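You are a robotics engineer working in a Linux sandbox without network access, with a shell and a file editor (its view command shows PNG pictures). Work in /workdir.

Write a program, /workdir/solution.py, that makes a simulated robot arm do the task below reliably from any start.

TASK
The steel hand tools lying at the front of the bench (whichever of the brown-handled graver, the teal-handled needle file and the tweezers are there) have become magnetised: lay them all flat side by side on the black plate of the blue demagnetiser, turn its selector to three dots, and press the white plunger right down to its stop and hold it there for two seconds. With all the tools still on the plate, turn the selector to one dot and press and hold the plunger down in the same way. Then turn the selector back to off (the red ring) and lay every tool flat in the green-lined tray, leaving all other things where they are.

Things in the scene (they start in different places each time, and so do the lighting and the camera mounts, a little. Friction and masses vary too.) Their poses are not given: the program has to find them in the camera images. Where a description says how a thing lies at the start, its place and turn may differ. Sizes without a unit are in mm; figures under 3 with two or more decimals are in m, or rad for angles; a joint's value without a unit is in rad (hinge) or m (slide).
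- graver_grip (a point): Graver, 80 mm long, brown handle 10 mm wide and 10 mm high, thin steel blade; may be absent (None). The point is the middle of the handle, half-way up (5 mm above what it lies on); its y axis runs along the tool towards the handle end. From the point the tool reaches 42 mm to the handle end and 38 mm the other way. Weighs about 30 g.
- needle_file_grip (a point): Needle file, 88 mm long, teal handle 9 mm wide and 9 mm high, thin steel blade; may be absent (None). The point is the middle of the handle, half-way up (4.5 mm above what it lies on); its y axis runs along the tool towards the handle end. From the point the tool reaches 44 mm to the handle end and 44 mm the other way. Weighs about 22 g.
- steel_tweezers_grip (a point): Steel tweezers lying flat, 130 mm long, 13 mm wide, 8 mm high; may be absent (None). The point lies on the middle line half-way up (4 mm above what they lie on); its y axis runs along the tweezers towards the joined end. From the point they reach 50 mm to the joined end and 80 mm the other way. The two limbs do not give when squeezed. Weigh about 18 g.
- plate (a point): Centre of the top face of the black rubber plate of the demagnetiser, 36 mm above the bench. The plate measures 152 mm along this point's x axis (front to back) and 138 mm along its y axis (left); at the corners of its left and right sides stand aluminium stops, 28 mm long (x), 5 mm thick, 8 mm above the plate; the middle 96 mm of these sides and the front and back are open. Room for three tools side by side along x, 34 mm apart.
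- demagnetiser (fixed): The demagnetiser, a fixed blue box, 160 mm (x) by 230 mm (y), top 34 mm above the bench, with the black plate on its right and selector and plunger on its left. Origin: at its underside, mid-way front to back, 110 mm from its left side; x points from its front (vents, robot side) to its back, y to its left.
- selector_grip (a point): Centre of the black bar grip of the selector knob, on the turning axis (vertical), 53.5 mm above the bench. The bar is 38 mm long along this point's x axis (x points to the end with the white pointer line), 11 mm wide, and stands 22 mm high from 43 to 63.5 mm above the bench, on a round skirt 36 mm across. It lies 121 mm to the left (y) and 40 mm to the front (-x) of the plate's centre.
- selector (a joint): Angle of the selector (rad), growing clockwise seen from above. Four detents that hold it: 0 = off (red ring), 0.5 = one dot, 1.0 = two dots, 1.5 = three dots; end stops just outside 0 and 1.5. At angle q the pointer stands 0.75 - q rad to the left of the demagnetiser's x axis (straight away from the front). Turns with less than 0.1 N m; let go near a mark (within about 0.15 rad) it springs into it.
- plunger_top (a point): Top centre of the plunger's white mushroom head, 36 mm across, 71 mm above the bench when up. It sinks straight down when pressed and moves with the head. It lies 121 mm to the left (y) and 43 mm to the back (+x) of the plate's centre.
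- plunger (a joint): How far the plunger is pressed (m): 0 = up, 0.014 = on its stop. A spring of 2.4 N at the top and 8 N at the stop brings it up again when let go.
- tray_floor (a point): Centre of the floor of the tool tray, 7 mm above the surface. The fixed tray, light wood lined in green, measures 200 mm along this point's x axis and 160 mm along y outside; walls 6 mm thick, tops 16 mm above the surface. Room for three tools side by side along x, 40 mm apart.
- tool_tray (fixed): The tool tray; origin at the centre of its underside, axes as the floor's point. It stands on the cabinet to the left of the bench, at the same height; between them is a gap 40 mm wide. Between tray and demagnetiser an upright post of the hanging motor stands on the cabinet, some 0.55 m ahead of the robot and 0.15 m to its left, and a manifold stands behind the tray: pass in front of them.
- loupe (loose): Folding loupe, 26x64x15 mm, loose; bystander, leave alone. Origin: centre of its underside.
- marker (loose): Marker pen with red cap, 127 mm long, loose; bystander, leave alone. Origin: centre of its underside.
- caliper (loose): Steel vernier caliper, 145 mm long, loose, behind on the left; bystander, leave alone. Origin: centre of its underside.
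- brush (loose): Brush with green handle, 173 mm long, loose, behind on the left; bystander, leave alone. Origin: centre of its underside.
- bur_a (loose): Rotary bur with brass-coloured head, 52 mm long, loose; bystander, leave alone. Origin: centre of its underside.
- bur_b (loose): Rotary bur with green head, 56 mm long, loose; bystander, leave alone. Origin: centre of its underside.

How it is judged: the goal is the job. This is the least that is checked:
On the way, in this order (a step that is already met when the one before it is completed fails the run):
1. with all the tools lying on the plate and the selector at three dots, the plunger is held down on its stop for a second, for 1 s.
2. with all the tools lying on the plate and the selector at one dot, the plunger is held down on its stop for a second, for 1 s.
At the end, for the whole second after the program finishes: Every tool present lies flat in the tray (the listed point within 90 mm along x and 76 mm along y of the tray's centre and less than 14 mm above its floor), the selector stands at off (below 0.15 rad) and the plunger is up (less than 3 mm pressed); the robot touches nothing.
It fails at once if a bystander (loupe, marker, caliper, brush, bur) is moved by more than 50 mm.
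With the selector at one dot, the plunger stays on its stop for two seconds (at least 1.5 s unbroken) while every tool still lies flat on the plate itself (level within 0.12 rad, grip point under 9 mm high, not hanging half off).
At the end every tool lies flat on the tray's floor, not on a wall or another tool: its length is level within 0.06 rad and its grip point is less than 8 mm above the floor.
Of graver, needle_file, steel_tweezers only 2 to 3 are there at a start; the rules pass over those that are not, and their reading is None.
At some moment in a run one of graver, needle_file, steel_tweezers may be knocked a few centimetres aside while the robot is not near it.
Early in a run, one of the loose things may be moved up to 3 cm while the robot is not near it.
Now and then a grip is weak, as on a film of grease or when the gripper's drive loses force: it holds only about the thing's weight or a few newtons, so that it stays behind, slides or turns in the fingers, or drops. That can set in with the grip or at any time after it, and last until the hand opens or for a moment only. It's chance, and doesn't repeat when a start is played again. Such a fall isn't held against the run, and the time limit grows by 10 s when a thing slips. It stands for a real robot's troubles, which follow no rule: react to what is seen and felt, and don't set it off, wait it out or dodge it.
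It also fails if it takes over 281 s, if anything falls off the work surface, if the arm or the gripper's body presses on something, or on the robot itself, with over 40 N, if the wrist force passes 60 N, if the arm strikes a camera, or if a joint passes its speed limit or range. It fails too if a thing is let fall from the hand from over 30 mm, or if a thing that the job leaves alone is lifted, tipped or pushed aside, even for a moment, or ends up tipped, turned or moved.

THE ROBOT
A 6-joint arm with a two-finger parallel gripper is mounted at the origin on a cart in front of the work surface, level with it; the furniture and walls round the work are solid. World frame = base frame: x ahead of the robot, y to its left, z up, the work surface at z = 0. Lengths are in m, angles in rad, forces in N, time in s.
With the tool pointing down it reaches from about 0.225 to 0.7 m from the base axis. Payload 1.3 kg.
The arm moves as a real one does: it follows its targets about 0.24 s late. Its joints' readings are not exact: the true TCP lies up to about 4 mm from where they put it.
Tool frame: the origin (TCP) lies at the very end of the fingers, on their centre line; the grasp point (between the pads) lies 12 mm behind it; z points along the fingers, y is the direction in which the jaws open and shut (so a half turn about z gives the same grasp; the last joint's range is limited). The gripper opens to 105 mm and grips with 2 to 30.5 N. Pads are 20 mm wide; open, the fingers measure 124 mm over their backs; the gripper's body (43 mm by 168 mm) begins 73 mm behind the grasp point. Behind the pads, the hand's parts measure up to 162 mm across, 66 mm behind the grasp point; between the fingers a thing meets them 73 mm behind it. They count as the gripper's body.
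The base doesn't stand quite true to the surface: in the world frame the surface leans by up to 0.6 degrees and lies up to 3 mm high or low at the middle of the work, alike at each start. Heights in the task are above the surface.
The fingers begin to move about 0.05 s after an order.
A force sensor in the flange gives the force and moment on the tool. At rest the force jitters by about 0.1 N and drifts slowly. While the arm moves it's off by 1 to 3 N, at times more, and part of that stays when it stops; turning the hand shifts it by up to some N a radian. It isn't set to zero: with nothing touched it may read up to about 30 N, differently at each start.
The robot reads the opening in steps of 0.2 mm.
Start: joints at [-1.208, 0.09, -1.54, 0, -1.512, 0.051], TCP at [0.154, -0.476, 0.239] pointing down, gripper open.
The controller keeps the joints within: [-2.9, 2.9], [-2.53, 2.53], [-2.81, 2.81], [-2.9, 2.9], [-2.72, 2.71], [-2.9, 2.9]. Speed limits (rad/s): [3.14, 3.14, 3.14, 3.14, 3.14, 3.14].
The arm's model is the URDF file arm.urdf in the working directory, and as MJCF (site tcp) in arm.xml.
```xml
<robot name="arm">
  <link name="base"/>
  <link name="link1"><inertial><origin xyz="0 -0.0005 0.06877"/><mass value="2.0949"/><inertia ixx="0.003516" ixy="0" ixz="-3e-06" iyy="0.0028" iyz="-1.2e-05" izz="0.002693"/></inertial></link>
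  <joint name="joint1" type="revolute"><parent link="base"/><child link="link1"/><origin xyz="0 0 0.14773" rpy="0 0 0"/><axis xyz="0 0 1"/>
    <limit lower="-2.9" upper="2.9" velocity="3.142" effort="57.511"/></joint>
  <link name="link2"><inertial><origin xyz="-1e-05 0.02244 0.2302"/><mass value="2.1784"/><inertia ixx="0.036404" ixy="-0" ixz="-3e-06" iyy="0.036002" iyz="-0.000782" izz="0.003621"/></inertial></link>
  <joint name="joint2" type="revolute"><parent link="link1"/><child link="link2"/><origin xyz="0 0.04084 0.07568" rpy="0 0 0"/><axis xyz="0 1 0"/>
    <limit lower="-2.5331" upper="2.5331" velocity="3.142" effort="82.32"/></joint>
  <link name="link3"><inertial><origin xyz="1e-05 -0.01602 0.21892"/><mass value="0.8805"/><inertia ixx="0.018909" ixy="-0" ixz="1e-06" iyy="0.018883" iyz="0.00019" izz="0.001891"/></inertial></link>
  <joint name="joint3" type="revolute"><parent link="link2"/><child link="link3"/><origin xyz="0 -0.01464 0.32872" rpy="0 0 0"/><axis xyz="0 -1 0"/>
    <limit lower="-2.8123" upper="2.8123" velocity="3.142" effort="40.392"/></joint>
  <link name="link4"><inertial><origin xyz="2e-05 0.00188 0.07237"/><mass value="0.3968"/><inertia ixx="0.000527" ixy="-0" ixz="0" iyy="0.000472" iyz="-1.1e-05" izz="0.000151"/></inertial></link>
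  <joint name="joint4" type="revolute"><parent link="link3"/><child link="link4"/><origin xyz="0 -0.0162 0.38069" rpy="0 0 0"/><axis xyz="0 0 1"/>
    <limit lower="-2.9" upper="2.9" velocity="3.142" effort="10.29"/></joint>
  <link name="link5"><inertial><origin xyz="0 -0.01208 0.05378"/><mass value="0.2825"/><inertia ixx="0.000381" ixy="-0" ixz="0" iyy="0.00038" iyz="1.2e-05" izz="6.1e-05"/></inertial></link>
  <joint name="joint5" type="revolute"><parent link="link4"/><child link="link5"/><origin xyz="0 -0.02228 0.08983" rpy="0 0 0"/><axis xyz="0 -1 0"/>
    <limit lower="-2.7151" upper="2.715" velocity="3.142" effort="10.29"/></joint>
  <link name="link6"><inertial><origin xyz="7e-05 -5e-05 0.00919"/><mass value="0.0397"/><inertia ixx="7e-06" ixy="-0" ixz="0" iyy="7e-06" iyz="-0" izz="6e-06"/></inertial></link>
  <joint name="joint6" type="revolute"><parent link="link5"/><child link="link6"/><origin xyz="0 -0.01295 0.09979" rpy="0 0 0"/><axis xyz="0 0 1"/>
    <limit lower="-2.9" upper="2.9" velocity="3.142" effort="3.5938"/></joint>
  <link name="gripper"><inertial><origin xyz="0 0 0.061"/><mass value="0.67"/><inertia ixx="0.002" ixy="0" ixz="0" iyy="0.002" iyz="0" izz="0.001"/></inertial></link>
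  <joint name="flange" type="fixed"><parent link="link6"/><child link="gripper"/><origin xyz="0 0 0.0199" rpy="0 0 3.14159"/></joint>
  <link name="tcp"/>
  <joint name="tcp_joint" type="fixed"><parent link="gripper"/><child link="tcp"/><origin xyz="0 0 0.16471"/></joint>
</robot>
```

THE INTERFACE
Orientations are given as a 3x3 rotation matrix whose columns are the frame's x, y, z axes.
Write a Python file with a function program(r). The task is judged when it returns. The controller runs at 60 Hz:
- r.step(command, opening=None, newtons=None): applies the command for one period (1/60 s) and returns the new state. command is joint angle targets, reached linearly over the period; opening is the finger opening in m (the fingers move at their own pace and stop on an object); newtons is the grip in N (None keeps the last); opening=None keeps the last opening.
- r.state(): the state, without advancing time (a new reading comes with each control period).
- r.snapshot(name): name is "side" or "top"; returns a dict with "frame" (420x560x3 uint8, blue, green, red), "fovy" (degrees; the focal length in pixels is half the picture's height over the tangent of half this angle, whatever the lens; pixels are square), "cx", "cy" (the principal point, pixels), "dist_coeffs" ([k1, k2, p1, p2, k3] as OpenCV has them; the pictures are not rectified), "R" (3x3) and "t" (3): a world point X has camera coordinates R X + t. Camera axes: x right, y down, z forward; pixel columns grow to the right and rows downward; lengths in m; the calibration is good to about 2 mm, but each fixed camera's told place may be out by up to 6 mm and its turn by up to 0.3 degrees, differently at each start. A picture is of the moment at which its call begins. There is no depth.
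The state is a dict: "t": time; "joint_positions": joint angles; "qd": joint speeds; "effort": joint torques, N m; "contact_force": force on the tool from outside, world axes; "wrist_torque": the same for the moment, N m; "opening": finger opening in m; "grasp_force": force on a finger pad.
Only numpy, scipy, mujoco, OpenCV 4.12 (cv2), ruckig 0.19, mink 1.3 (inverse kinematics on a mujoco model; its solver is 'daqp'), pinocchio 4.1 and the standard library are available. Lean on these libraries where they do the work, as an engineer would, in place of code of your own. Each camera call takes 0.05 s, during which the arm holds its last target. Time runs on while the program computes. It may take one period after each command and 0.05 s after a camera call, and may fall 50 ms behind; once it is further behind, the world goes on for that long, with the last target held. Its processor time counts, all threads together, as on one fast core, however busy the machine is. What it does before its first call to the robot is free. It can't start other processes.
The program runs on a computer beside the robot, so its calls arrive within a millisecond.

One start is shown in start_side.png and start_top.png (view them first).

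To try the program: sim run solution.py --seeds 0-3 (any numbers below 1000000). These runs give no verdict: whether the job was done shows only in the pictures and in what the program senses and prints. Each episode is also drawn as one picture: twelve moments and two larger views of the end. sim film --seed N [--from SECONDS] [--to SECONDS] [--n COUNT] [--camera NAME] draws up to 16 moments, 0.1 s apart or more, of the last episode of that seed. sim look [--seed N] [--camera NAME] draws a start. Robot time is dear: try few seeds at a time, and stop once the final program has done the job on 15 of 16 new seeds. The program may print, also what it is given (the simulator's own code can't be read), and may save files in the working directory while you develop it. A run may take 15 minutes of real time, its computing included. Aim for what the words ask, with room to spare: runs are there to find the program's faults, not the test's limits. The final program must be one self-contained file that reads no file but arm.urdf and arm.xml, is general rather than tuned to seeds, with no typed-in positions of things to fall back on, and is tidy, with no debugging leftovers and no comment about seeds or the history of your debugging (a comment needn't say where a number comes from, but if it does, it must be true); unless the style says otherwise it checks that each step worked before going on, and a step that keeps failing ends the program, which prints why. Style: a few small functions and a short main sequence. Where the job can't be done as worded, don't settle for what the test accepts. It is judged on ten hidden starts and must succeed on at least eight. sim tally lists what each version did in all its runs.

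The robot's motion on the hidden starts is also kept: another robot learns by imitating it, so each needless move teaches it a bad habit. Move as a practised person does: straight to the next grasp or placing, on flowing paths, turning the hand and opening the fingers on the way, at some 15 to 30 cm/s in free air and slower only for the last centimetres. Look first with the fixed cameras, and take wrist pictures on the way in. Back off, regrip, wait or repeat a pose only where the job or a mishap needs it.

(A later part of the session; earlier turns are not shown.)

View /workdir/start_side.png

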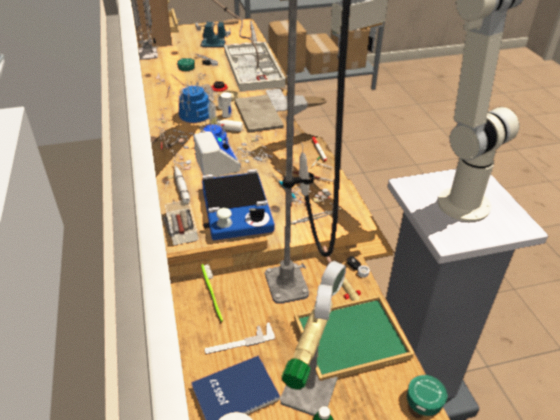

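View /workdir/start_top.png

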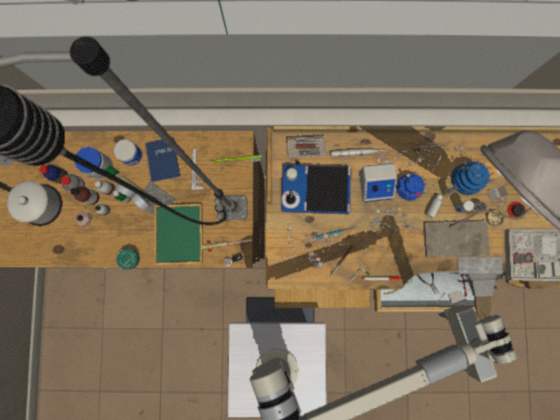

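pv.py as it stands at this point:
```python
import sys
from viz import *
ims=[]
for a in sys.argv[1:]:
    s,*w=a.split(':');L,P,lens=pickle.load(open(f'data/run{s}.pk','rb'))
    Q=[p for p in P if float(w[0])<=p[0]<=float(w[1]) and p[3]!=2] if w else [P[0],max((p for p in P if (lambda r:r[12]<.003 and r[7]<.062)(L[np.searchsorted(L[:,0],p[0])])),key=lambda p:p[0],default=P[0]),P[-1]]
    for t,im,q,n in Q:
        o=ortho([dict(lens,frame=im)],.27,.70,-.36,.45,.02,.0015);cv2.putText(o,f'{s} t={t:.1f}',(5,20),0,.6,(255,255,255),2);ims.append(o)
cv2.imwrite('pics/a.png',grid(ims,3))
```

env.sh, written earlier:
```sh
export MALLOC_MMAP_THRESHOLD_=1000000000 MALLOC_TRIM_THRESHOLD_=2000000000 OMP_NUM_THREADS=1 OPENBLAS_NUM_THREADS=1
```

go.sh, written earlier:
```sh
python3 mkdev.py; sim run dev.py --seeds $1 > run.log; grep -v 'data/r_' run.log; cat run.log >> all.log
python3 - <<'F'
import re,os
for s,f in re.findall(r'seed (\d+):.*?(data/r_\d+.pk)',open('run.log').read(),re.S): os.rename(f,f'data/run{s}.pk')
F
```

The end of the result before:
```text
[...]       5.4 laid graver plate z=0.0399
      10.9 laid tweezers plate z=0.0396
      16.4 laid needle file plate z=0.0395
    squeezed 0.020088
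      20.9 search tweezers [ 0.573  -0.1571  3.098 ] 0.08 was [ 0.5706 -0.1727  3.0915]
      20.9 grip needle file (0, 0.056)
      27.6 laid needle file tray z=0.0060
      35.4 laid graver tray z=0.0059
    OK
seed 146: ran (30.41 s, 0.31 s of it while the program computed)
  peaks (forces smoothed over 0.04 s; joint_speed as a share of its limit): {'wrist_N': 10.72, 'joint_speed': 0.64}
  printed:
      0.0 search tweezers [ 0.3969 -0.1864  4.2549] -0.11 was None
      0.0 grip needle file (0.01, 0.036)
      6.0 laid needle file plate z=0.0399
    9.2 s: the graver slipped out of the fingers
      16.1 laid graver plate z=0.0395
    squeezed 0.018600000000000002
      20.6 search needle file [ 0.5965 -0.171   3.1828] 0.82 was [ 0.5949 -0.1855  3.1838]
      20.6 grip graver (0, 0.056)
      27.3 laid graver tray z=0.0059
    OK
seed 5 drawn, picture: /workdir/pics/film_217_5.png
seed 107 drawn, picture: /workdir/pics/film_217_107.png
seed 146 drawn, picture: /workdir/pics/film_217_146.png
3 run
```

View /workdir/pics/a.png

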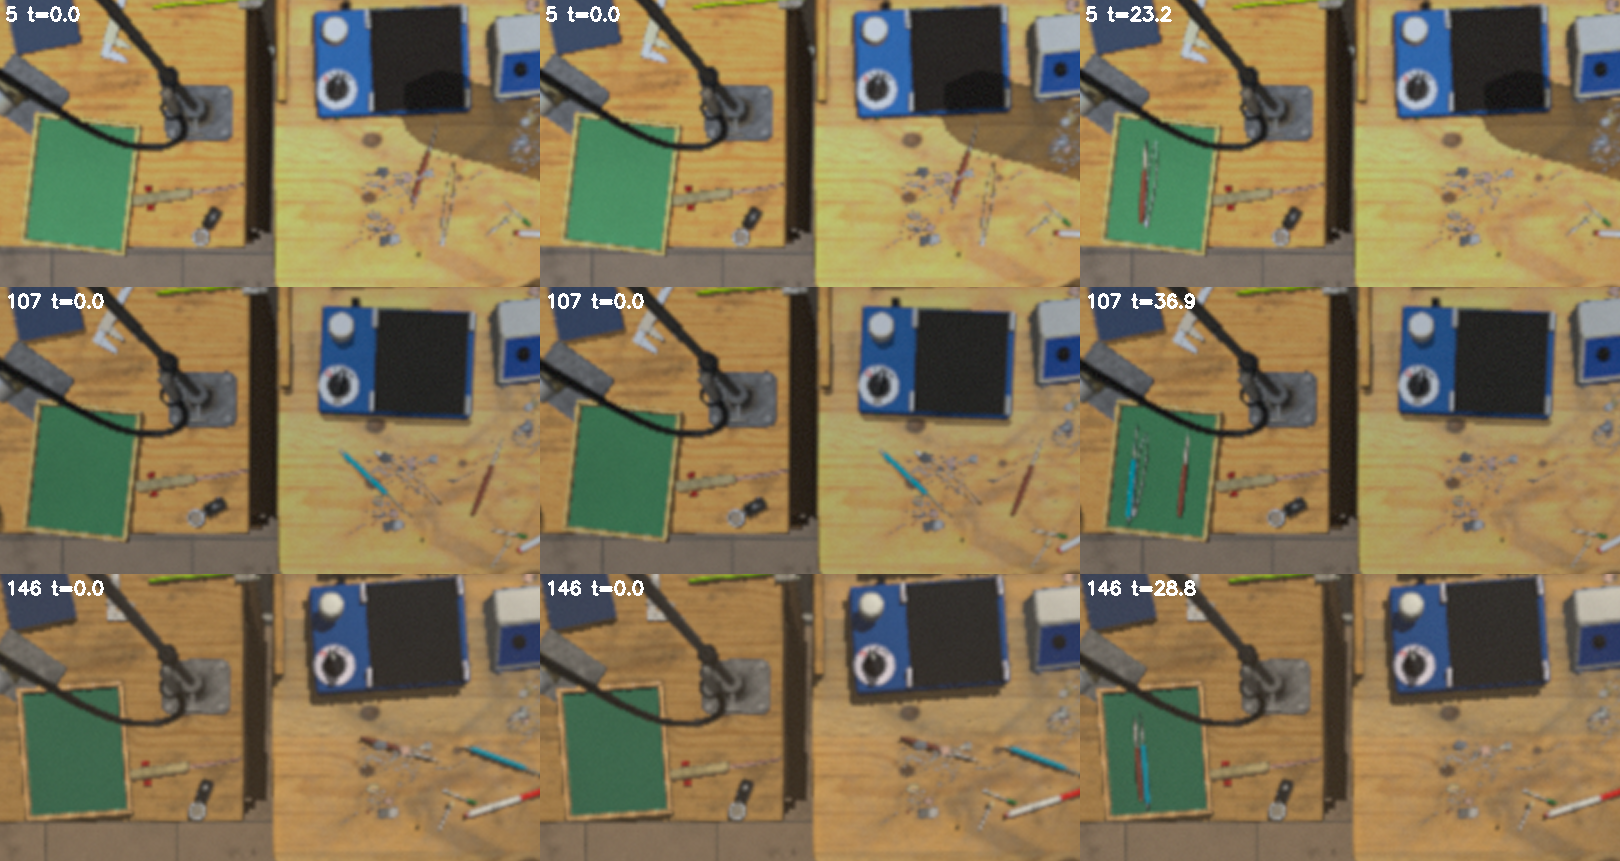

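```bash
cd /workdir; . ./env.sh; wc -l solution.py; awk 'length>110{print FILENAME": "FNR": "length}' solution.py; sed -n '/^class Scene/,$p' solution.py
```

```bash
cd /workdir; . ./env.sh; sh go.sh 120-123; python3 - <<'E'
import pickle,numpy as np,cv2
L=pickle.load(open('data/run121.pk','rb'))[0];t=L[:,0];v=np.linalg.norm(np.diff(L[:,5:8],axis=0),axis=1)/np.diff(t)
im=np.full((900,1900,3),255,np.uint8);X=t/t[-1]*1880+10
for y,c,o,k in((np.r_[0,v],(0,0,200),290,700),(L[:,7],(200,0,0),590,2000),(L[:,11]-L[0,11],(0,120,0),820,10)):
    cv2.line(im,(0,o),(1900,o),(180,180,180));cv2.polylines(im,[np.int32(np.c_[X,o-k*y])],False,c,1,16)
cv2.imwrite('pics/b.png',im);print(v.max())
E
python3 pv.py 120 121 122 123
```

View /workdir/pics/b.png

View /workdir/pics/a.png

```text
980 solution.py
class Scene:
    """Where the fixtures and the tools are, kept up to date from the top camera."""

    def __init__(self, r, arm):
        self.arm = arm
        self.camera = camera = Camera(r)
        self.plate, self.tray = find_plate(camera), find_tray(camera)
        self.pointer = read_selector(camera, camera.first, self.plate)
        self.setting = self.pointer             # None while the selector may be between detents
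        self.first_hidden = self.arm_shape()
        self.prepare_plan()
        self.view = self.first_view
        self.front = self.front_of_bench()
        self.tools, self.first_tools = [], []
        self.seek(Tool("graver", "brown", 0.042, -0.038, -0.081))
        self.seek(Tool("needle file", "teal", 0.044, -0.044, -0.097, tang=0.009))
        self.seek(Tool("tweezers", "steel", 0.050, -0.080, -0.080))
        self.tools.sort(key=lambda tool: tool.pose[1])

    def ground(self, points):
        """Height of what a tool at these points lies on."""
        return np.select([on_demagnetiser(self.plate, points), self.tray.contains(points)],
                         [self.plate.height, self.tray.height])

    def prepare_plan(self):
        """Work out which pixels make up the plan view, and the haze that lifts their black."""
        camera = self.camera
        pixels = camera.pixels(GRID, self.ground(GRID) + 0.006)
        left, top, width, height = cv2.boundingRect(pixels.reshape(-1, 2))
        self.window = np.s_[top:top + height, left:left + width]
        self.plan_pixels = cv2.convertMaps(pixels - np.float32([left, top]), None, cv2.CV_16SC2)
        corners = to_world(self.plate.pose, np.array([(1, 1), (1, -1), (-1, -1), (-1, 1)]) * (0.08, 0.07))
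        rubber = np.zeros(camera.first.shape[:2], np.uint8)
        cv2.fillConvexPoly(rubber, np.rint(camera.pixels(corners, self.plate.height)).astype(int), 1)
        self.rubber = rubber[self.window] > 0
        self.haze = np.maximum(np.median(camera.first[rubber > 0], axis=0) - 34, 0)
        self.first_view = View(self, camera.first, self.first_hidden)

    def front_of_bench(self):
        """Plan mask of the bench in front of the demagnetiser and beside its right corner."""
        x, y = np.moveaxis(to_local(self.plate.pose, GRID), -1, 0)
        bench = (GRID[..., 0] > VIEW_X + 0.01) & (GRID[..., 1] < self.plate.pose[1] + 0.19)
        return np.uint8(bench & (x < np.where(y < -0.09, -0.05, -0.085)))

    def arm_shape(self):
        """Mask of the picture's pixels that the arm covers."""
        mask = np.zeros(self.camera.first.shape[:2], np.uint8)
        for ends, radius in self.arm.capsules():
            rims = np.vstack([circle(end[:2], radius, end[2]) for end in ends])
            hull = cv2.convexHull(np.int32(np.rint(self.camera.pixels(rims[:, :2], rims[:, 2]))))
            cv2.fillConvexPoly(mask, hull, 1)
        return mask

    def clutter(self, colour):
        """A plan map of the first picture, with the tools found in it rubbed out."""
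        plan = np.maximum(getattr(self.first_view, colour), 0)
        for tool in self.first_tools:
            draw(plan, tool.body(), 0.022 if tool.colour == "steel" else 0.016, 0)
        return plan

    def seek(self, tool):
        """Add a tool to the list if it lies on the bench in front of the demagnetiser."""
        view, tweezers = self.first_view, tool.colour == "steel"
        pose, fit = view.search(tool, self.clutter(tool.colour) * self.front)
        must_be_there = tweezers and len(self.tools) < 2
        if fit > (-0.15 if must_be_there else -0.025):
            tool.pose = pose if tweezers else view.blade_last(tool, pose)
            tool.doubtful = bool(tweezers and fit < 0.05)
            self.tools.append(tool)
            self.first_tools.append(replace(tool))
        elif must_be_there:
            raise Mishap("cannot find two tools on the bench")

    def rule_out(self, tool):
        """What was taken for this tool is swarf: see whether it lies anywhere else."""
        self.tools.remove(tool)
        self.first_tools = [first for first in self.first_tools if first.name != tool.name]
        draw(self.front, tool.line(tool.butt, tool.butt - 0.016), 0.012, 0)
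        self.seek(tool)

    def look(self, frames):
        return View(self, self.camera.picture(frames), self.arm_shape())

    def realign(self, offset):
        """Take note that the hand finds things this far from where the camera puts them."""
        self.camera.shift -= offset
        self.plate.pose[:2] += offset
        self.tray.pose[:2] += offset
        self.prepare_plan()

    def check(self, tools):
        """Make sure at a glance that these tools still lie where they did."""
        view = self.look(1)
        for tool in tools:
            if view.track(tool) is None:
                raise ToolMoved(f"the {tool.name} moved")

    def update(self, all_in_view=False):
        """See where the tools lie now; return whether all are accounted for."""
        self.view = view = self.look(4)
        lying = [tool for tool in self.tools if tool not in self.arm.holding]
        found_all = True
        for tool in sorted(lying, key=lambda tool: tool.colour == "steel"):
            pose = view.track(tool)
            if pose is None:
                pose = self.find_again(tool, all_in_view)
            if pose is None:
                found_all = False
            else:
                tool.pose = pose
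        return found_all

    def find_again(self, tool, all_in_view):
        """Search round a tool's last place, leaving out the marks that were there at first."""
        view, tweezers = self.view, tool.colour == "steel"
        near = np.linalg.norm(GRID - np.float32(tool.pose[:2]), axis=-1) < 0.25
        fresh = (getattr(view, tool.colour) - self.clutter(tool.colour)) * (near & (view.hidden < 0.5))
        for other in self.tools:
            if tweezers and other is not tool:
                draw(fresh, other.body(), 0.012, 0)
        pose, fit = view.search(tool, fresh)
        if fit < (-0.1 if all_in_view else 0):
            return None
        if not all_in_view and view.hidden_along(replace(tool, pose=pose)):
            return None
        # A blade does not show on every ground, but a knock or a fall seldom turns a tool far.
        return pose if tweezers or np.cos(pose[2] - tool.pose[2]) > 0 else tool.end_for_end(pose)

    def gap(self, tool, points):
        """Distance from the points to the middle line of the nearest other tool that is not in hand."""
        others = [other for other in self.tools if other not in (tool, *self.arm.holding)]
        return min((cdist(points, other.body()).min() for other in others), default=np.inf)

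    def rods_near(self, point):
        """Points on the marker and the burs: straight pale things close to the marker's red ends."""
        plan, red = (np.where(self.view.hidden < 0.5, getattr(self.view, colour), self.clutter(colour))
                     * self.front for colour in ("steel", "red"))
        for tool, marks in product(self.tools, (plan, red)):
            draw(marks, tool.whole(), 0.018, 0)
        spots = GRID[::2, ::2][plan[::2, ::2] > 0.1]
        near = (np.linalg.norm(spots - point, axis=1) < 0.07) & (cdist(spots, GRID[red > 0.8]) < 0.08).any(1)
        poses = turned_every(6, np.vstack([point, spots[near]]))
        grey = sample(plan, poses, lattice(np.linspace(-0.017, 0.017, 15), (0, -0.01, 0.01)))
        grey = grey.reshape(-1, 5, 3, 3).mean(2)
        rods = (grey[..., 0].min(1) > 0.11) & (np.sort(grey[..., 1:].max(2))[:, -2] < 0.04)
        return to_world(poses[rods], lattice(np.linspace(-0.03, 0.03, 11), 0)).reshape(-1, 2)

    def things_round(self, tool):
        """Points along the middle of everything that the fingers must miss when taking a tool."""
        things = [other.body() for other in self.tools if other is not tool]
        if on_demagnetiser(self.plate, tool.pose[:2]):
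            stops = lattice(np.outer((-1, 1), (0.05, 0.06, 0.07)).ravel(), (-0.071, 0.071))
            knobs = [circle(centre, 0.014, 0)[:, :2] for centre in (SELECTOR, PLUNGER)]
            things.append(to_world(self.plate.pose, np.vstack([*stops, *knobs])))
        else:
            things += [to_world(self.plate.pose, rectangle(0.076, 0.111, 0)[:, :2] + BOX),
                       to_world(self.tray.pose, rectangle(0.098, 0.078, 0)[:, :2]),
                       self.rods_near(tool.pose[:2])]
        return np.vstack(things)

    def strays(self, surface):
        """The tools that do not lie properly on a surface."""
        return [tool for tool in self.tools
                if not (surface.contains(tool.body(), surface.slack).all()
                        and surface.contains(tool.whole(), 0.02).all()
                        and self.gap(tool, tool.body()) > 0.005)]


# ---------------------------------------------------------------- the arm

class Arm:
    """Smooth moves of the downward-pointing hand, guarded by the wrist's force sensor."""

    def __init__(self, r):
        model = mujoco.MjModel.from_xml_path("arm.xml")
        self.planned, self.measured = mink.Configuration(model), mink.Configuration(model)
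        self.task = mink.FrameTask("tcp", "site", position_cost=1.0, orientation_cost=0.3)
        self.r = r
        self.state = r.state()
        self.command = self.state["joint_positions"]
        self.forces = deque([self.state["contact_force"]] * 20, maxlen=20)
        self.holding = []
        self.stop(settle=0)

    @staticmethod
    def hand_pose(configuration):
        site = configuration.data.site("tcp")
        roughly = configuration.q[0] - configuration.q[5]
        yaw = np.unwrap([roughly, np.arctan2(site.xmat[3], site.xmat[0])])[1]
        return np.r_[site.xpos, yaw]

    def actual(self):
        self.measured.update(self.state["joint_positions"])
        return self.hand_pose(self.measured)

    def capsules(self):
        """The arm's rough shape: sets of points, each to be padded by a radius."""
        x, y, z, yaw = self.actual()
        shoulder, elbow, forearm, wrist = self.measured.data.xpos[2:6]
        ends = to_world((x, y, yaw), [(0, 0.07), (0, -0.07)])
        gripper = [(*end, z + height) for end in ends for height in (0.08, 0.165)]
        return [((shoulder, elbow), 0.07), ((elbow, forearm, wrist), 0.04), ((wrist,), 0.055),
                ((wrist, (x, y, z)), 0.03), (gripper, 0.032)]

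    def stop(self, settle=0.25):
        """Come to rest at the last target sent."""
        self.planned.update(self.command)
        self.pose = self.hand_pose(self.planned)
        self.wait(settle)

    def step(self, pose, opening=None, newtons=None, lead=0.0):
        before = self.planned.q
        rotation = mink.SO3.from_rpy_radians(np.pi, 0, pose[3])
        self.task.set_target(mink.SE3.from_rotation_and_translation(rotation, pose[:3]))
        for _ in range(2):
            self.planned.integrate_inplace(mink.solve_ik(self.planned, [self.task], DT, "daqp", 1e-9), DT)
        self.pose = np.array(pose)
        self.command = self.planned.q + lead * (self.planned.q - before) / DT
        self.state = self.r.step(self.command, opening, newtons)
        self.forces.append(self.state["contact_force"])

    def wait(self, seconds, opening=None, newtons=None):
        for _ in range(round(seconds / DT)):
            self.step(self.pose, opening, newtons)

    def earlier_force(self):
        return np.mean(list(self.forces)[:10], axis=0)

    def check_grip(self):
        if self.holding and self.state["opening"] < 0.004:
            name, self.holding = self.holding[0].name, []
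            raise Mishap(f"the {name} slipped out of the fingers")

    def follow(self, points, opening=None, end_speed=0.0, glance=None):
        """Run along a spline with these control poses.

        A glance is a distance and a check, to be made on coming that close to the goal.
        """
        points = np.vstack([self.pose, points])
        if glance and np.linalg.norm((points[0] - points[-1])[:3]) < glance[0] + 0.05:
            glance = None
        degree = min(3, len(points) - 1)
        knots = np.r_[[0] * degree, np.linspace(0, 1, len(points) - degree + 1), [1] * degree]
        path = BSpline(knots, points, degree)(np.linspace(0, 1, 600))
        pieces = np.linalg.norm(np.diff(path, axis=0) * (1, 1, 1, TURN_RADIUS), axis=1)
        lengths = np.r_[0, np.cumsum(pieces)]
        for done in profile(lengths[-1], SPEED, end_speed):
            pose = np.array([np.interp(done, lengths, column) for column in path.T])
            self.step(pose, opening if done > 0.04 else None, lead=LEAD)
            if done < 0.05:         # the hand is still coming free of what it last touched
                self.forces.extend([self.forces[-1]] * len(self.forces))
            if np.linalg.norm(self.forces[-1] - self.earlier_force()) > 15:
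                self.step(self.actual())
                raise Mishap("the hand met something")
            self.check_grip()
            if glance and np.linalg.norm((pose - points[-1])[:3]) < glance[0]:
                glance[1]()
                glance = None

    def hop(self, goal, **options):
        """Rise, cross over (in front of the post, if it is in the way) and come down on a pose."""
        start, goal = self.pose, np.array(goal)
        low, high = sorted((start[1], goal[1]))
        detour = [(x, y, CRUISE, goal[3]) for x, y in PAST_POST if low < y < high]
        up, down = ([(x, y, z + part * (CRUISE - z), yaw) for part in (0.55, 1) if z < CRUISE - 0.01]
                    for x, y, z, yaw in (start, goal))
        detour.sort(key=lambda point: abs(point[1] - start[1]))
        self.follow([*up, *detour, *down[::-1], goal], **options)

    def touch_down(self, lowest):
        """Sink until the hand, or what it holds, meets something, and ease off."""
        while self.forces[-1][2] - self.earlier_force()[2] < 2.5:
            if self.pose[2] < lowest:
                raise Mishap("felt no surface under the hand")
            self.step(self.pose - (0, 0, CREEP * DT, 0), lead=LEAD)
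        (x, y, _, yaw), z = self.pose, self.actual()[2]
        unloaded, peak = self.earlier_force()[2], 0.0
        for _ in range(12):         # the joints stick: it takes a short pull to take the load off
            push = self.forces[-1][2] - unloaded
            peak = max(peak, push)
            if push < 0.55 * peak:
                break
            self.step(np.array([x, y, z + 0.010, yaw]))
        self.pose = np.array([x, y, z + 0.001, yaw])

    def land(self, xy, height, yaw, **options):
        self.hop((*xy, height + 0.007, yaw), end_speed=CREEP, **options)
        self.touch_down(height - 0.016)

    def give_way(self, yaw, **options):
        """Take one step to a yaw, following whatever draws the hand sideways."""
        xy = self.pose[:2] + 5 * DT * (self.actual() - self.pose)[:2]
        self.step(np.r_[xy, self.pose[2], yaw], **options)

    def settle_fingers(self):
        for _ in range(20):
            before = self.state["opening"]
            self.wait(2 * DT)
            if abs(self.state["opening"] - before) < 0.0005:
                break

    def release(self, wider=0.015):
        """Start to open the fingers; that takes about as long as a look at the scene."""
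        self.holding = []
        self.step(self.pose, self.state["opening"] + wider)

    def withdraw(self):
        """Draw the hand back so that the camera sees all of the work."""
        x, y, z, yaw = self.pose
        square = min(reachable_yaws((VIEW_X, y, 0)), key=lambda other: abs(other - yaw))
        rise = [(x, y, height, yaw) for height in (z + 0.03, CRUISE) if z < CRUISE - 0.03]
        self.follow([*rise, (VIEW_X, y, CRUISE, square)])
        self.wait(0.1)


def reachable_yaws(pose):
    """The yaws within the wrist's range that line the hand up with a flat pose."""
    bearing = np.arctan2(pose[1], pose[0])
    yaws = pose[2] % np.pi + np.pi * np.arange(-2, 2)
    return yaws[abs(bearing - yaws) < WRIST_RANGE]


def profile(length, speed, end_speed=0.0):
    """Distances covered at each period of a jerk-limited move from rest."""
    move, motion = ruckig.InputParameter(1), ruckig.Trajectory(1)
    move.target_position, move.target_velocity = [length], [end_speed]
    move.max_velocity, move.max_acceleration, move.max_jerk = [speed], [ACCEL], [JERK]
    ruckig.Ruckig(1).calculate(move, motion)
    return [motion.at_time(t)[0][0] for t in np.arange(motion.duration, 0, -DT)[::-1]]


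# ---------------------------------------------------------------- the job

def choose_grip(scene, tool):
    """How far from its grip point to take a tool and how wide to open, to touch nothing else."""
    things = to_local(tool.pose, scene.things_round(tool))
    wanted = 0.056 if tool.doubtful else 0.036

    def merit(choice):
        shift, opening = choice
        along, across = abs(things - (shift, 0)).T - [[0.01], [opening / 2]]
        room = np.hypot(np.maximum(along, 0), np.maximum(abs(across - 0.005) - 0.005, 0)).min()
        between = ((along < 0.004) & (across < 0)).any()
        return (min(room, opening / 2, wanted / 2) + 2 * min(room, 0.008) - 0.015 * between
                - 0.1 * abs(opening - wanted) - 0.25 * abs(shift))

    return max(product((0, -0.01, 0.01, -0.02, 0.02, -0.03, 0.03),
                       (0.056, 0.046, 0.036, 0.032, 0.028, 0.025, 0.022, 0.019)), key=merit)


def choose_lane(scene, tool, surface):
    """Where across a surface to lay a tool: its own place in the row, if that is free."""
    def merit(lane):
        line = to_world(surface.pose, lattice(np.linspace(-0.07, 0.07, 30), lane)[:, 0])
        return min(scene.gap(tool, line), 0.03) - 0.05 * abs(lane - own)

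    own = surface.middle[1] + surface.pitch * (scene.tools.index(tool) - (len(scene.tools) - 1) / 2)
    return max([own, *np.linspace(-0.042, 0.042, 22)], key=merit)


def choose_yaws(arm, tool, surface):
    """Yaws at which to take and to lay a tool, handle to the front if the wrist allows it.

    Handle to the front keeps the hand clear of the cable that hangs by the tray.
    """
    def cost(yaws):
        take, lay = yaws
        handle_back = np.cos(tool.pose[2] + lay - take - surface.pose[2]) > 0
        return handle_back, abs(take - arm.pose[3]) + abs(lay - take)

    return min(product(reachable_yaws(tool.pose), reachable_yaws(surface.pose)), key=cost)


def take_hold(arm, scene, tool, yaw):
    """Grip a tool, with any other that lies hard against it; return their poses in the hand."""
    shift, opening = choose_grip(scene, tool)
    hand, ground = np.r_[to_world(tool.pose, (shift, 0)), yaw], scene.ground(tool.pose[:2])
    arm.land(hand[:2], ground, yaw, opening=opening, glance=(0.2, partial(scene.check, [tool])))
    right_down = arm.pose[2] < ground + 0.0055
    arm.wait(0.05, opening=0.0, newtons=TOOL_GRIP)
    beside = [other for other in scene.tools if other is not tool
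              and (abs(to_local(hand, other.body())) < (0.012, opening / 2)).all(1).any()]
    arm.holding = [tool, *beside]
    scene.update()              # while the fingers close
    arm.settle_fingers()
    width = arm.state["opening"]
    arm.holding = [tool, *beside] if width > 0.016 else [tool]
    if not 0.005 < width / len(arm.holding) < 0.016:
        arm.holding = []
        if tool.doubtful and right_down and width < 0.002:
            raise NothingThere(f"found nothing where the {tool.name} seemed to lie")
        raise Mishap(f"did not get hold of the {tool.name}")
    tool.doubtful = False
    row = sorted(arm.holding, key=lambda held: to_local(hand, held.pose[:2])[1])
    return {held: np.array([to_local(hand, held.pose[:2])[0], width * ((i + 0.5) / len(row) - 0.5),
                            np.pi * (np.cos(held.pose[2] - yaw) < 0)]) for i, held in enumerate(row)}


def lay_down(arm, scene, load, surface, yaw):
    """Lay what is in the hand along a free lane of a surface."""
    ends = [to_world(pose, (end, 0))[0] for tool, pose in load.items()
            for end in (tool.butt + tool.tang, tool.tip)]
    there = [tool for tool in scene.tools if tool not in load and surface.contains(tool.pose[:2])]
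    while arm.holding:
        middle = to_world(surface.pose, (surface.middle[0], choose_lane(scene, arm.holding[0], surface)))
        try:
            arm.land(to_world((*middle, yaw), (-(min(ends) + max(ends)) / 2, 0)), surface.height, yaw,
                     glance=(0.3, partial(scene.check, there)) if there else None)
            arm.check_grip()
            arm.release()
        except ToolMoved:           # the lane may no longer be free
            arm.stop()
            scene.update()
        finally:
            hand = arm.actual()[[0, 1, 3]]
            for tool, pose in load.items():
                tool.pose = np.r_[to_world(hand, pose[:2]), hand[2] + pose[2]]


def transfer(arm, scene, tool, surface):
    take, lay = choose_yaws(arm, tool, surface)
    load = take_hold(arm, scene, tool, take)
    lay_down(arm, scene, load, surface, lay)
    keep_track(scene)


def keep_track(scene, surface=None):
    """Make sure that no tool has gone missing, or has left the surface that it should lie on."""
    if not scene.update():
        raise Mishap("a tool has moved out of sight")
    if surface and scene.strays(surface):
        raise ToolMoved(f"not every tool lies on the {surface.name}")


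def lay_out(arm, scene, surface):
    """Bring every tool that is not yet there onto the plate or into the tray."""
    for _ in range(len(scene.tools) + TRIES):
        strays = scene.strays(surface)
        if not strays:
            return
        transfer(arm, scene, strays[0 if surface is scene.plate else -1], surface)
    raise Mishap(f"the tools do not stay on the {surface.name}")


def turn_selector(arm, scene, setting):
    if scene.setting == setting:
        return
    axis = to_world(scene.plate.pose, SELECTOR)
    start, end = (scene.plate.pose[2] + 0.75 - q for q in (scene.pointer, setting))
    arm.hop((*axis, SELECTOR_TOP - 0.011, start), opening=0.034)
    arm.wait(0.25, opening=0.0, newtons=KNOB_GRIP)
    scene.setting, before = None, arm.actual()
    for done in profile(abs(end - start) * TURN_RADIUS, 0.2):
        arm.give_way(start + np.sign(end - start) * done / TURN_RADIUS, lead=LEAD)
    for _ in range(round(0.25 / DT)):
        arm.give_way(end)
    after = arm.actual()
    # Jaws shut flat on the 11 mm bar show that it points the way the hand does.
    if not 0.009 < arm.state["opening"] < 0.0125 or abs(after[3] - end) > 0.08:
        raise Mishap("the selector did not follow the hand")
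    arm.release(wider=0.023)
    scene.setting = scene.pointer = setting
    if abs(end - start) > 0.4:
        # The hand has swung round the knob's true axis, which tells how far out the camera is.
        swing = to_world((0, 0, after[3] - before[3]), np.eye(2)).T
        offset = np.linalg.solve(np.eye(2) - swing, after[:2] - swing @ before[:2]) - axis
        if 0.002 < np.linalg.norm(offset) < 0.010:
            scene.realign(offset)
    keep_track(scene, scene.plate if setting != OFF else None)


def press_plunger(arm, scene):
    """Press until the push is well above the spring's 8 N, and keep it so."""
    stop = PLUNGER_TOP - PLUNGER_TRAVEL
    arm.hop((*to_world(scene.plate.pose, PLUNGER), PLUNGER_TOP + 0.005, arm.pose[3]),
            opening=0.0, end_speed=0.025)
    unloaded = np.mean(list(arm.forces)[-4:], axis=0)[2]
    deadline, held = arm.state["t"] + 3 * HOLD, 0.0
    while held < HOLD:
        push, height = arm.forces[-1][2] - unloaded, arm.actual()[2]
        if arm.state["t"] > deadline or height < stop - 0.009:
            raise Mishap("could not hold the plunger on its stop")
        held = held + DT if push > 11 and height < stop + 0.007 else 0.0
        speed = np.interp(push, (4, 9, 11, 14, 19, 30), (0.025, 0.012, 0.002, 0, 0, -0.01))
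        arm.step(arm.pose - (0, 0, speed * DT, 0))


def demagnetise(arm, scene, setting):
    lay_out(arm, scene, scene.plate)
    turn_selector(arm, scene, setting)
    press_plunger(arm, scene)
    keep_track(scene, scene.plate)


def put_away(arm, scene):
    turn_selector(arm, scene, OFF)
    lay_out(arm, scene, scene.tray)
    survey(arm, scene)
    if scene.strays(scene.tray) or scene.setting != OFF:
        raise ToolMoved("not every tool lies in the tray with the selector off")


def survey(arm, scene):
    """Stand back and see where everything is."""
    arm.withdraw()
    scene.pointer = read_selector(scene.camera, scene.camera.picture(2), scene.plate)
    if scene.pointer != scene.setting:
        scene.setting = None
    if not scene.update(all_in_view=True):
        raise Mishap("a tool is nowhere to be seen")


def recover(arm, scene, mishap):
    """Free the hand and find out how things lie after a mishap."""
    arm.stop()
    if arm.holding:
        arm.touch_down(-0.016)
    if 0.004 < arm.state["opening"] < 0.026 and not isinstance(mishap, ToolMoved):
        arm.release()
        arm.wait(0.2)
    if isinstance(mishap, ToolMoved) and scene.update():
        return
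    if isinstance(mishap, NothingThere):
        scene.rule_out(next(tool for tool in scene.tools if tool.doubtful))
    survey(arm, scene)


def persist(step, arm, scene, *args):
    """Do a step, taking it up again after a mishap."""
    mishap, count = None, Counter()
    while count[str(mishap)] < TRIES:
        try:
            if mishap:
                recover(arm, scene, mishap)
            return step(arm, scene, *args)
        except Mishap as error:
            mishap = error
            count[str(mishap)] += 1
            print(f"{arm.state['t']:.1f} s: {mishap}")
    raise Mishap(f"{step.__name__} keeps failing: {mishap}")


def program(r):
    arm = Arm(r)
    try:
        scene = Scene(r, arm)
        print("Found:", ", ".join(tool.name for tool in scene.tools))
        persist(demagnetise, arm, scene, THREE_DOTS)
        persist(demagnetise, arm, scene, ONE_DOT)
        persist(put_away, arm, scene)
        print("Done: the tools are demagnetised and lie in the tray; the selector is off.")
    except Mishap as mishap:
        print("Stopped:", mishap)
```

```text
seed 120: ran (44.07 s, 0.38 s of it while the program computed)
  peaks (forces smoothed over 0.04 s; joint_speed as a share of its limit): {'wrist_N': 21.67, 'joint_speed': 0.55}
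  printed:
      0.0 search tweezers [ 0.378  -0.2394  3.1665] 0.20 was None
    Found: tweezers, needle file
      5.8 laid tweezers plate z=0.0398
      10.5 laid needle file plate z=0.0396
      33.0 laid needle file tray z=0.0056
      40.9 laid tweezers tray z=0.0057
    Done: the tools are demagnetised and lie in the tray; the selector is off.
seed 121: ran (56.31 s, 0.33 s of it while the program computed)
  peaks (forces smoothed over 0.04 s; joint_speed as a share of its limit): {'wrist_N': 23.22, 'joint_speed': 0.51}
  printed:
      0.0 search tweezers [ 0.4563 -0.0937  2.1953] 0.14 was None
    Found: graver, needle file, tweezers
      5.6 laid graver plate z=0.0397
      10.3 laid needle file plate z=0.0394
      15.0 laid tweezers plate z=0.0390
      37.5 laid tweezers tray z=0.0053
      45.3 laid needle file tray z=0.0056
      53.2 laid graver tray z=0.0059
    Done: the tools are demagnetised and lie in the tray; the selector is off.
seed 122: ran (45.54 s, 0.53 s of it while the program computed)
  peaks (forces smoothed over 0.04 s; joint_speed as a share of its limit): {'wrist_N': 22.52, 'joint_speed': 0.65}
  printed:
      0.0 search tweezers [ 0.4267 -0.1099  0.4114] 0.12 was None
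    Found: graver, tweezers
      6.3 laid graver plate z=0.0398
      12.2 laid tweezers plate z=0.0395
      34.5 laid tweezers tray z=0.0055
      38.3 search tweezers [0.423  0.3974 3.1092] 0.17 was [0.4147 0.3538 3.2463]
      42.4 laid graver tray z=0.0059
    Done: the tools are demagnetised and lie in the tray; the selector is off.
seed 123: ran (46.09 s, 0.39 s of it while the program computed)
  peaks (forces smoothed over 0.04 s; joint_speed as a share of its limit): {'wrist_N': 22.02, 'joint_speed': 0.64}
  printed:
      0.0 search tweezers [ 0.3738 -0.2306  4.8508] 0.21 was None
    Found: tweezers, graver
      6.5 laid tweezers plate z=0.0399
      11.5 laid graver plate z=0.0397
      34.4 laid graver tray z=0.0061
      43.0 laid tweezers tray z=0.0057
    Done: the tools are demagnetised and lie in the tray; the selector is off.
seed 120 drawn, picture: /workdir/pics/film_221_120.png
seed 121 drawn, picture: /workdir/pics/film_221_121.png
seed 122 drawn, picture: /workdir/pics/film_221_122.png
seed 123 drawn, picture: /workdir/pics/film_221_123.png
4 run
0.2907697936892017
```

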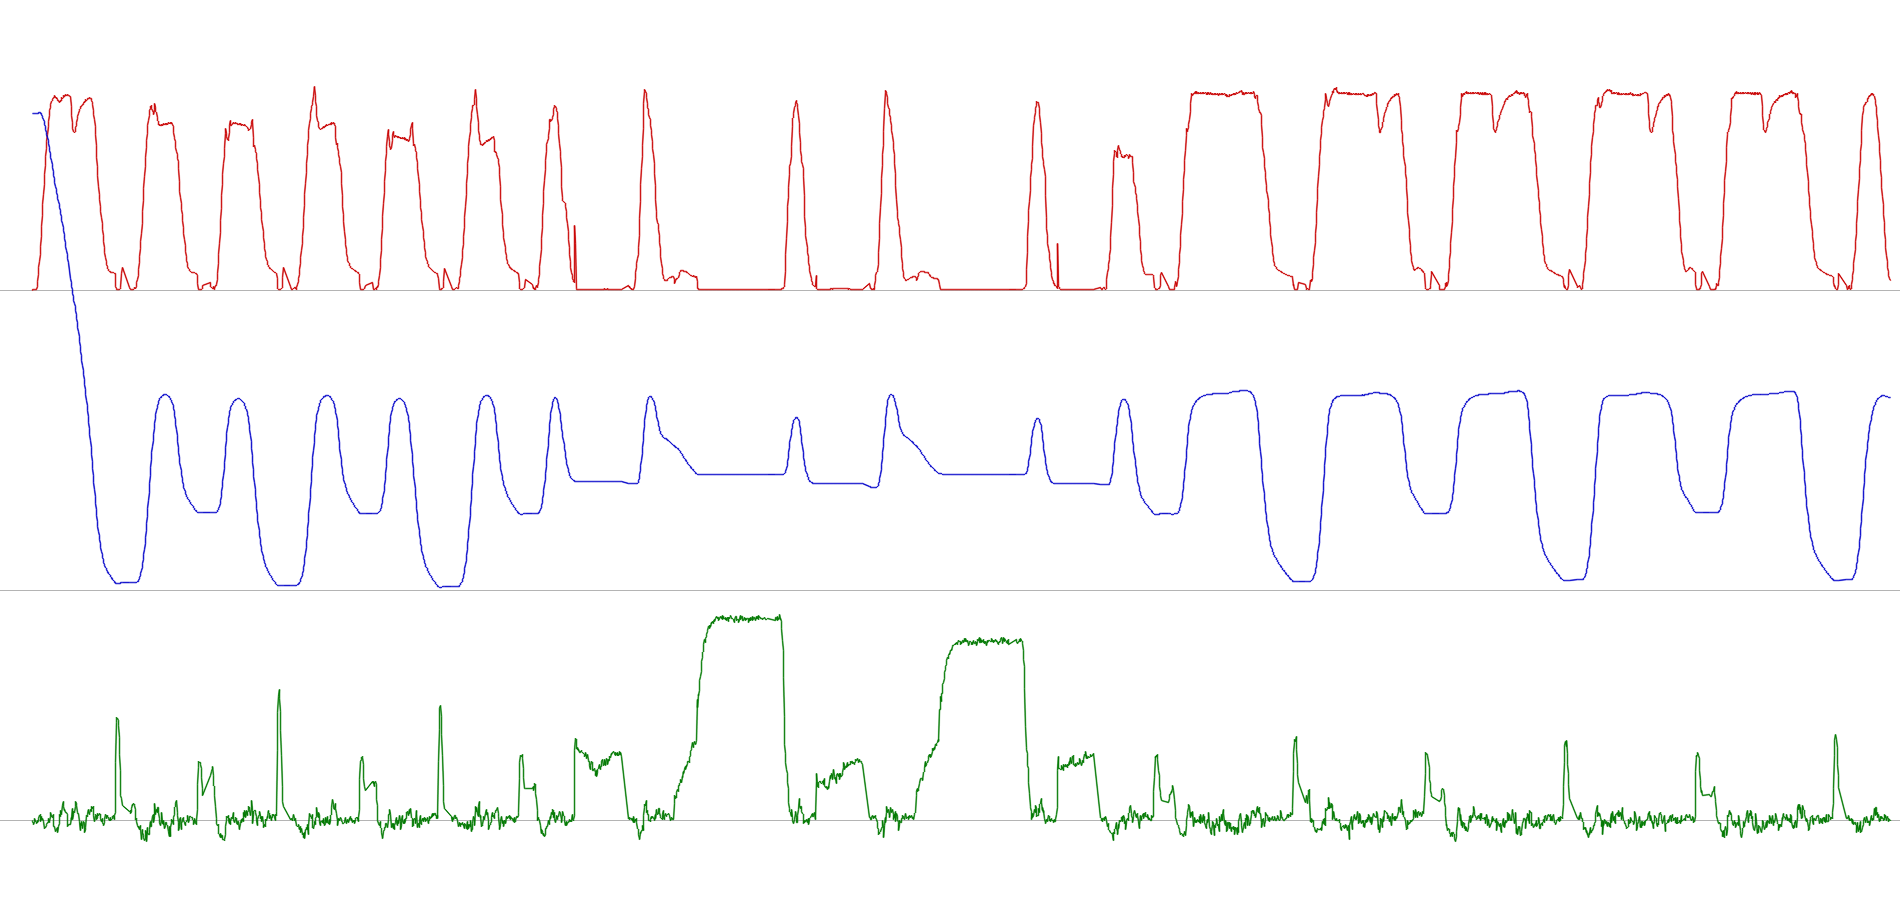

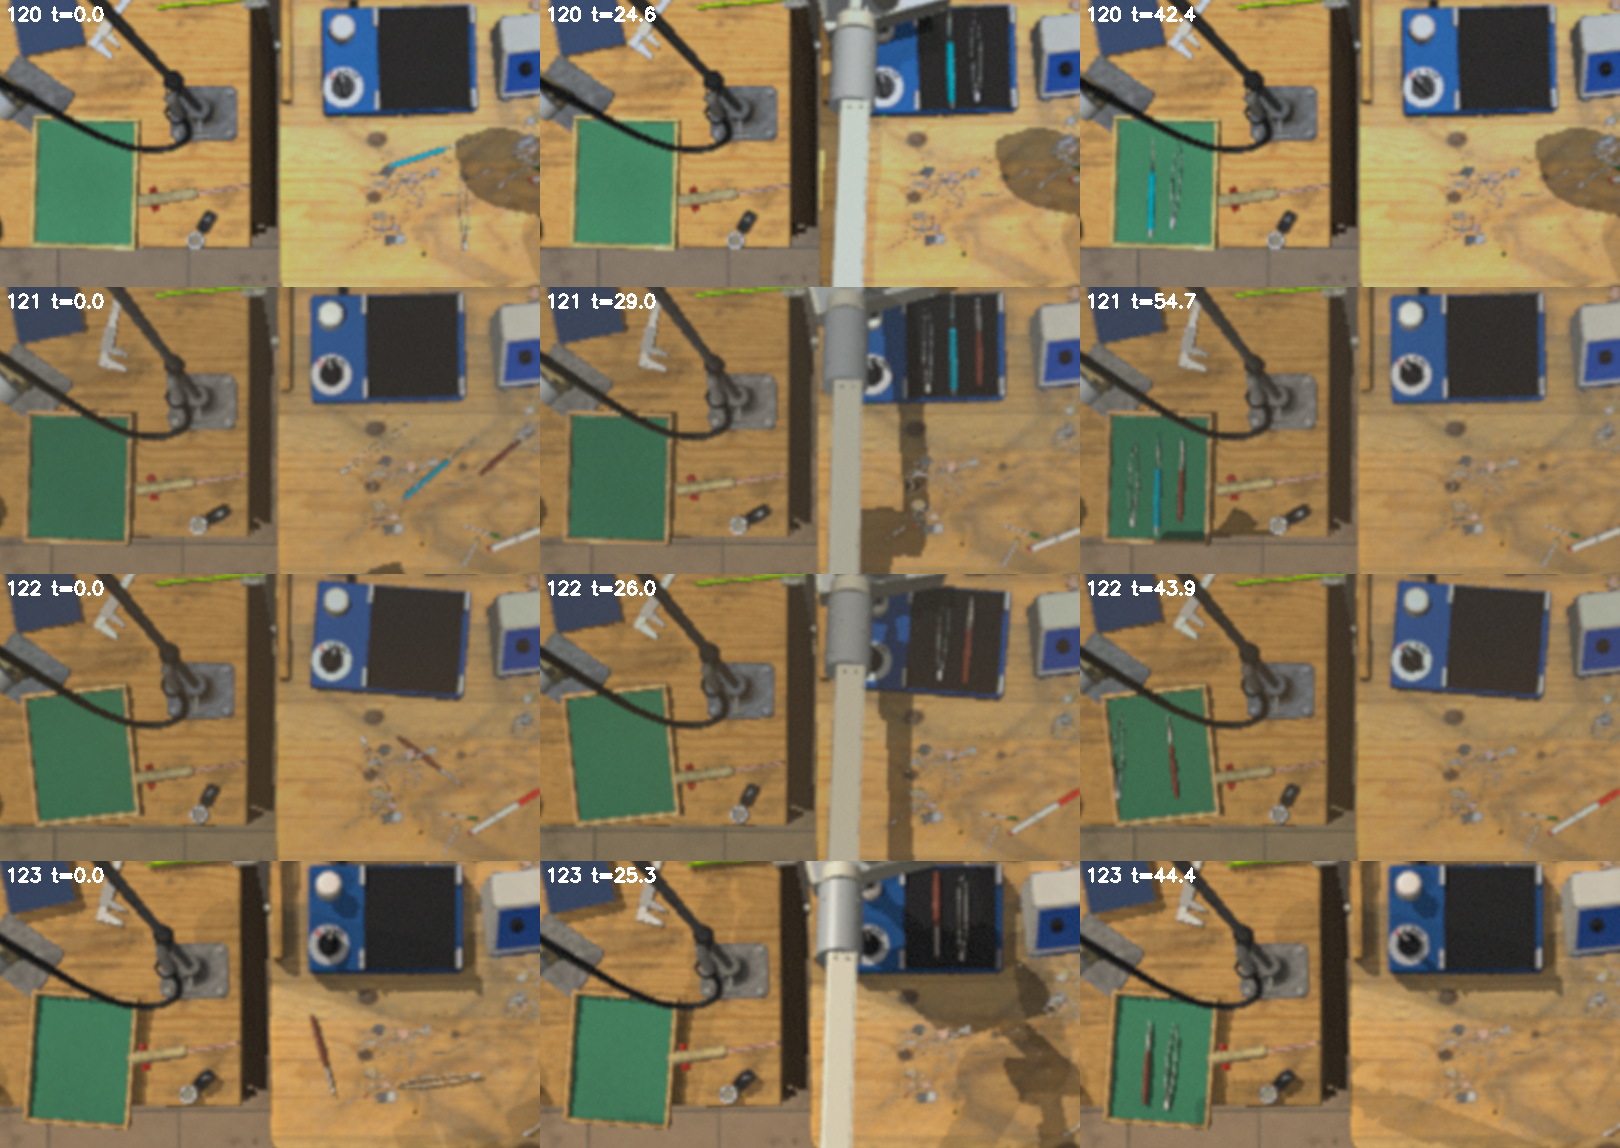

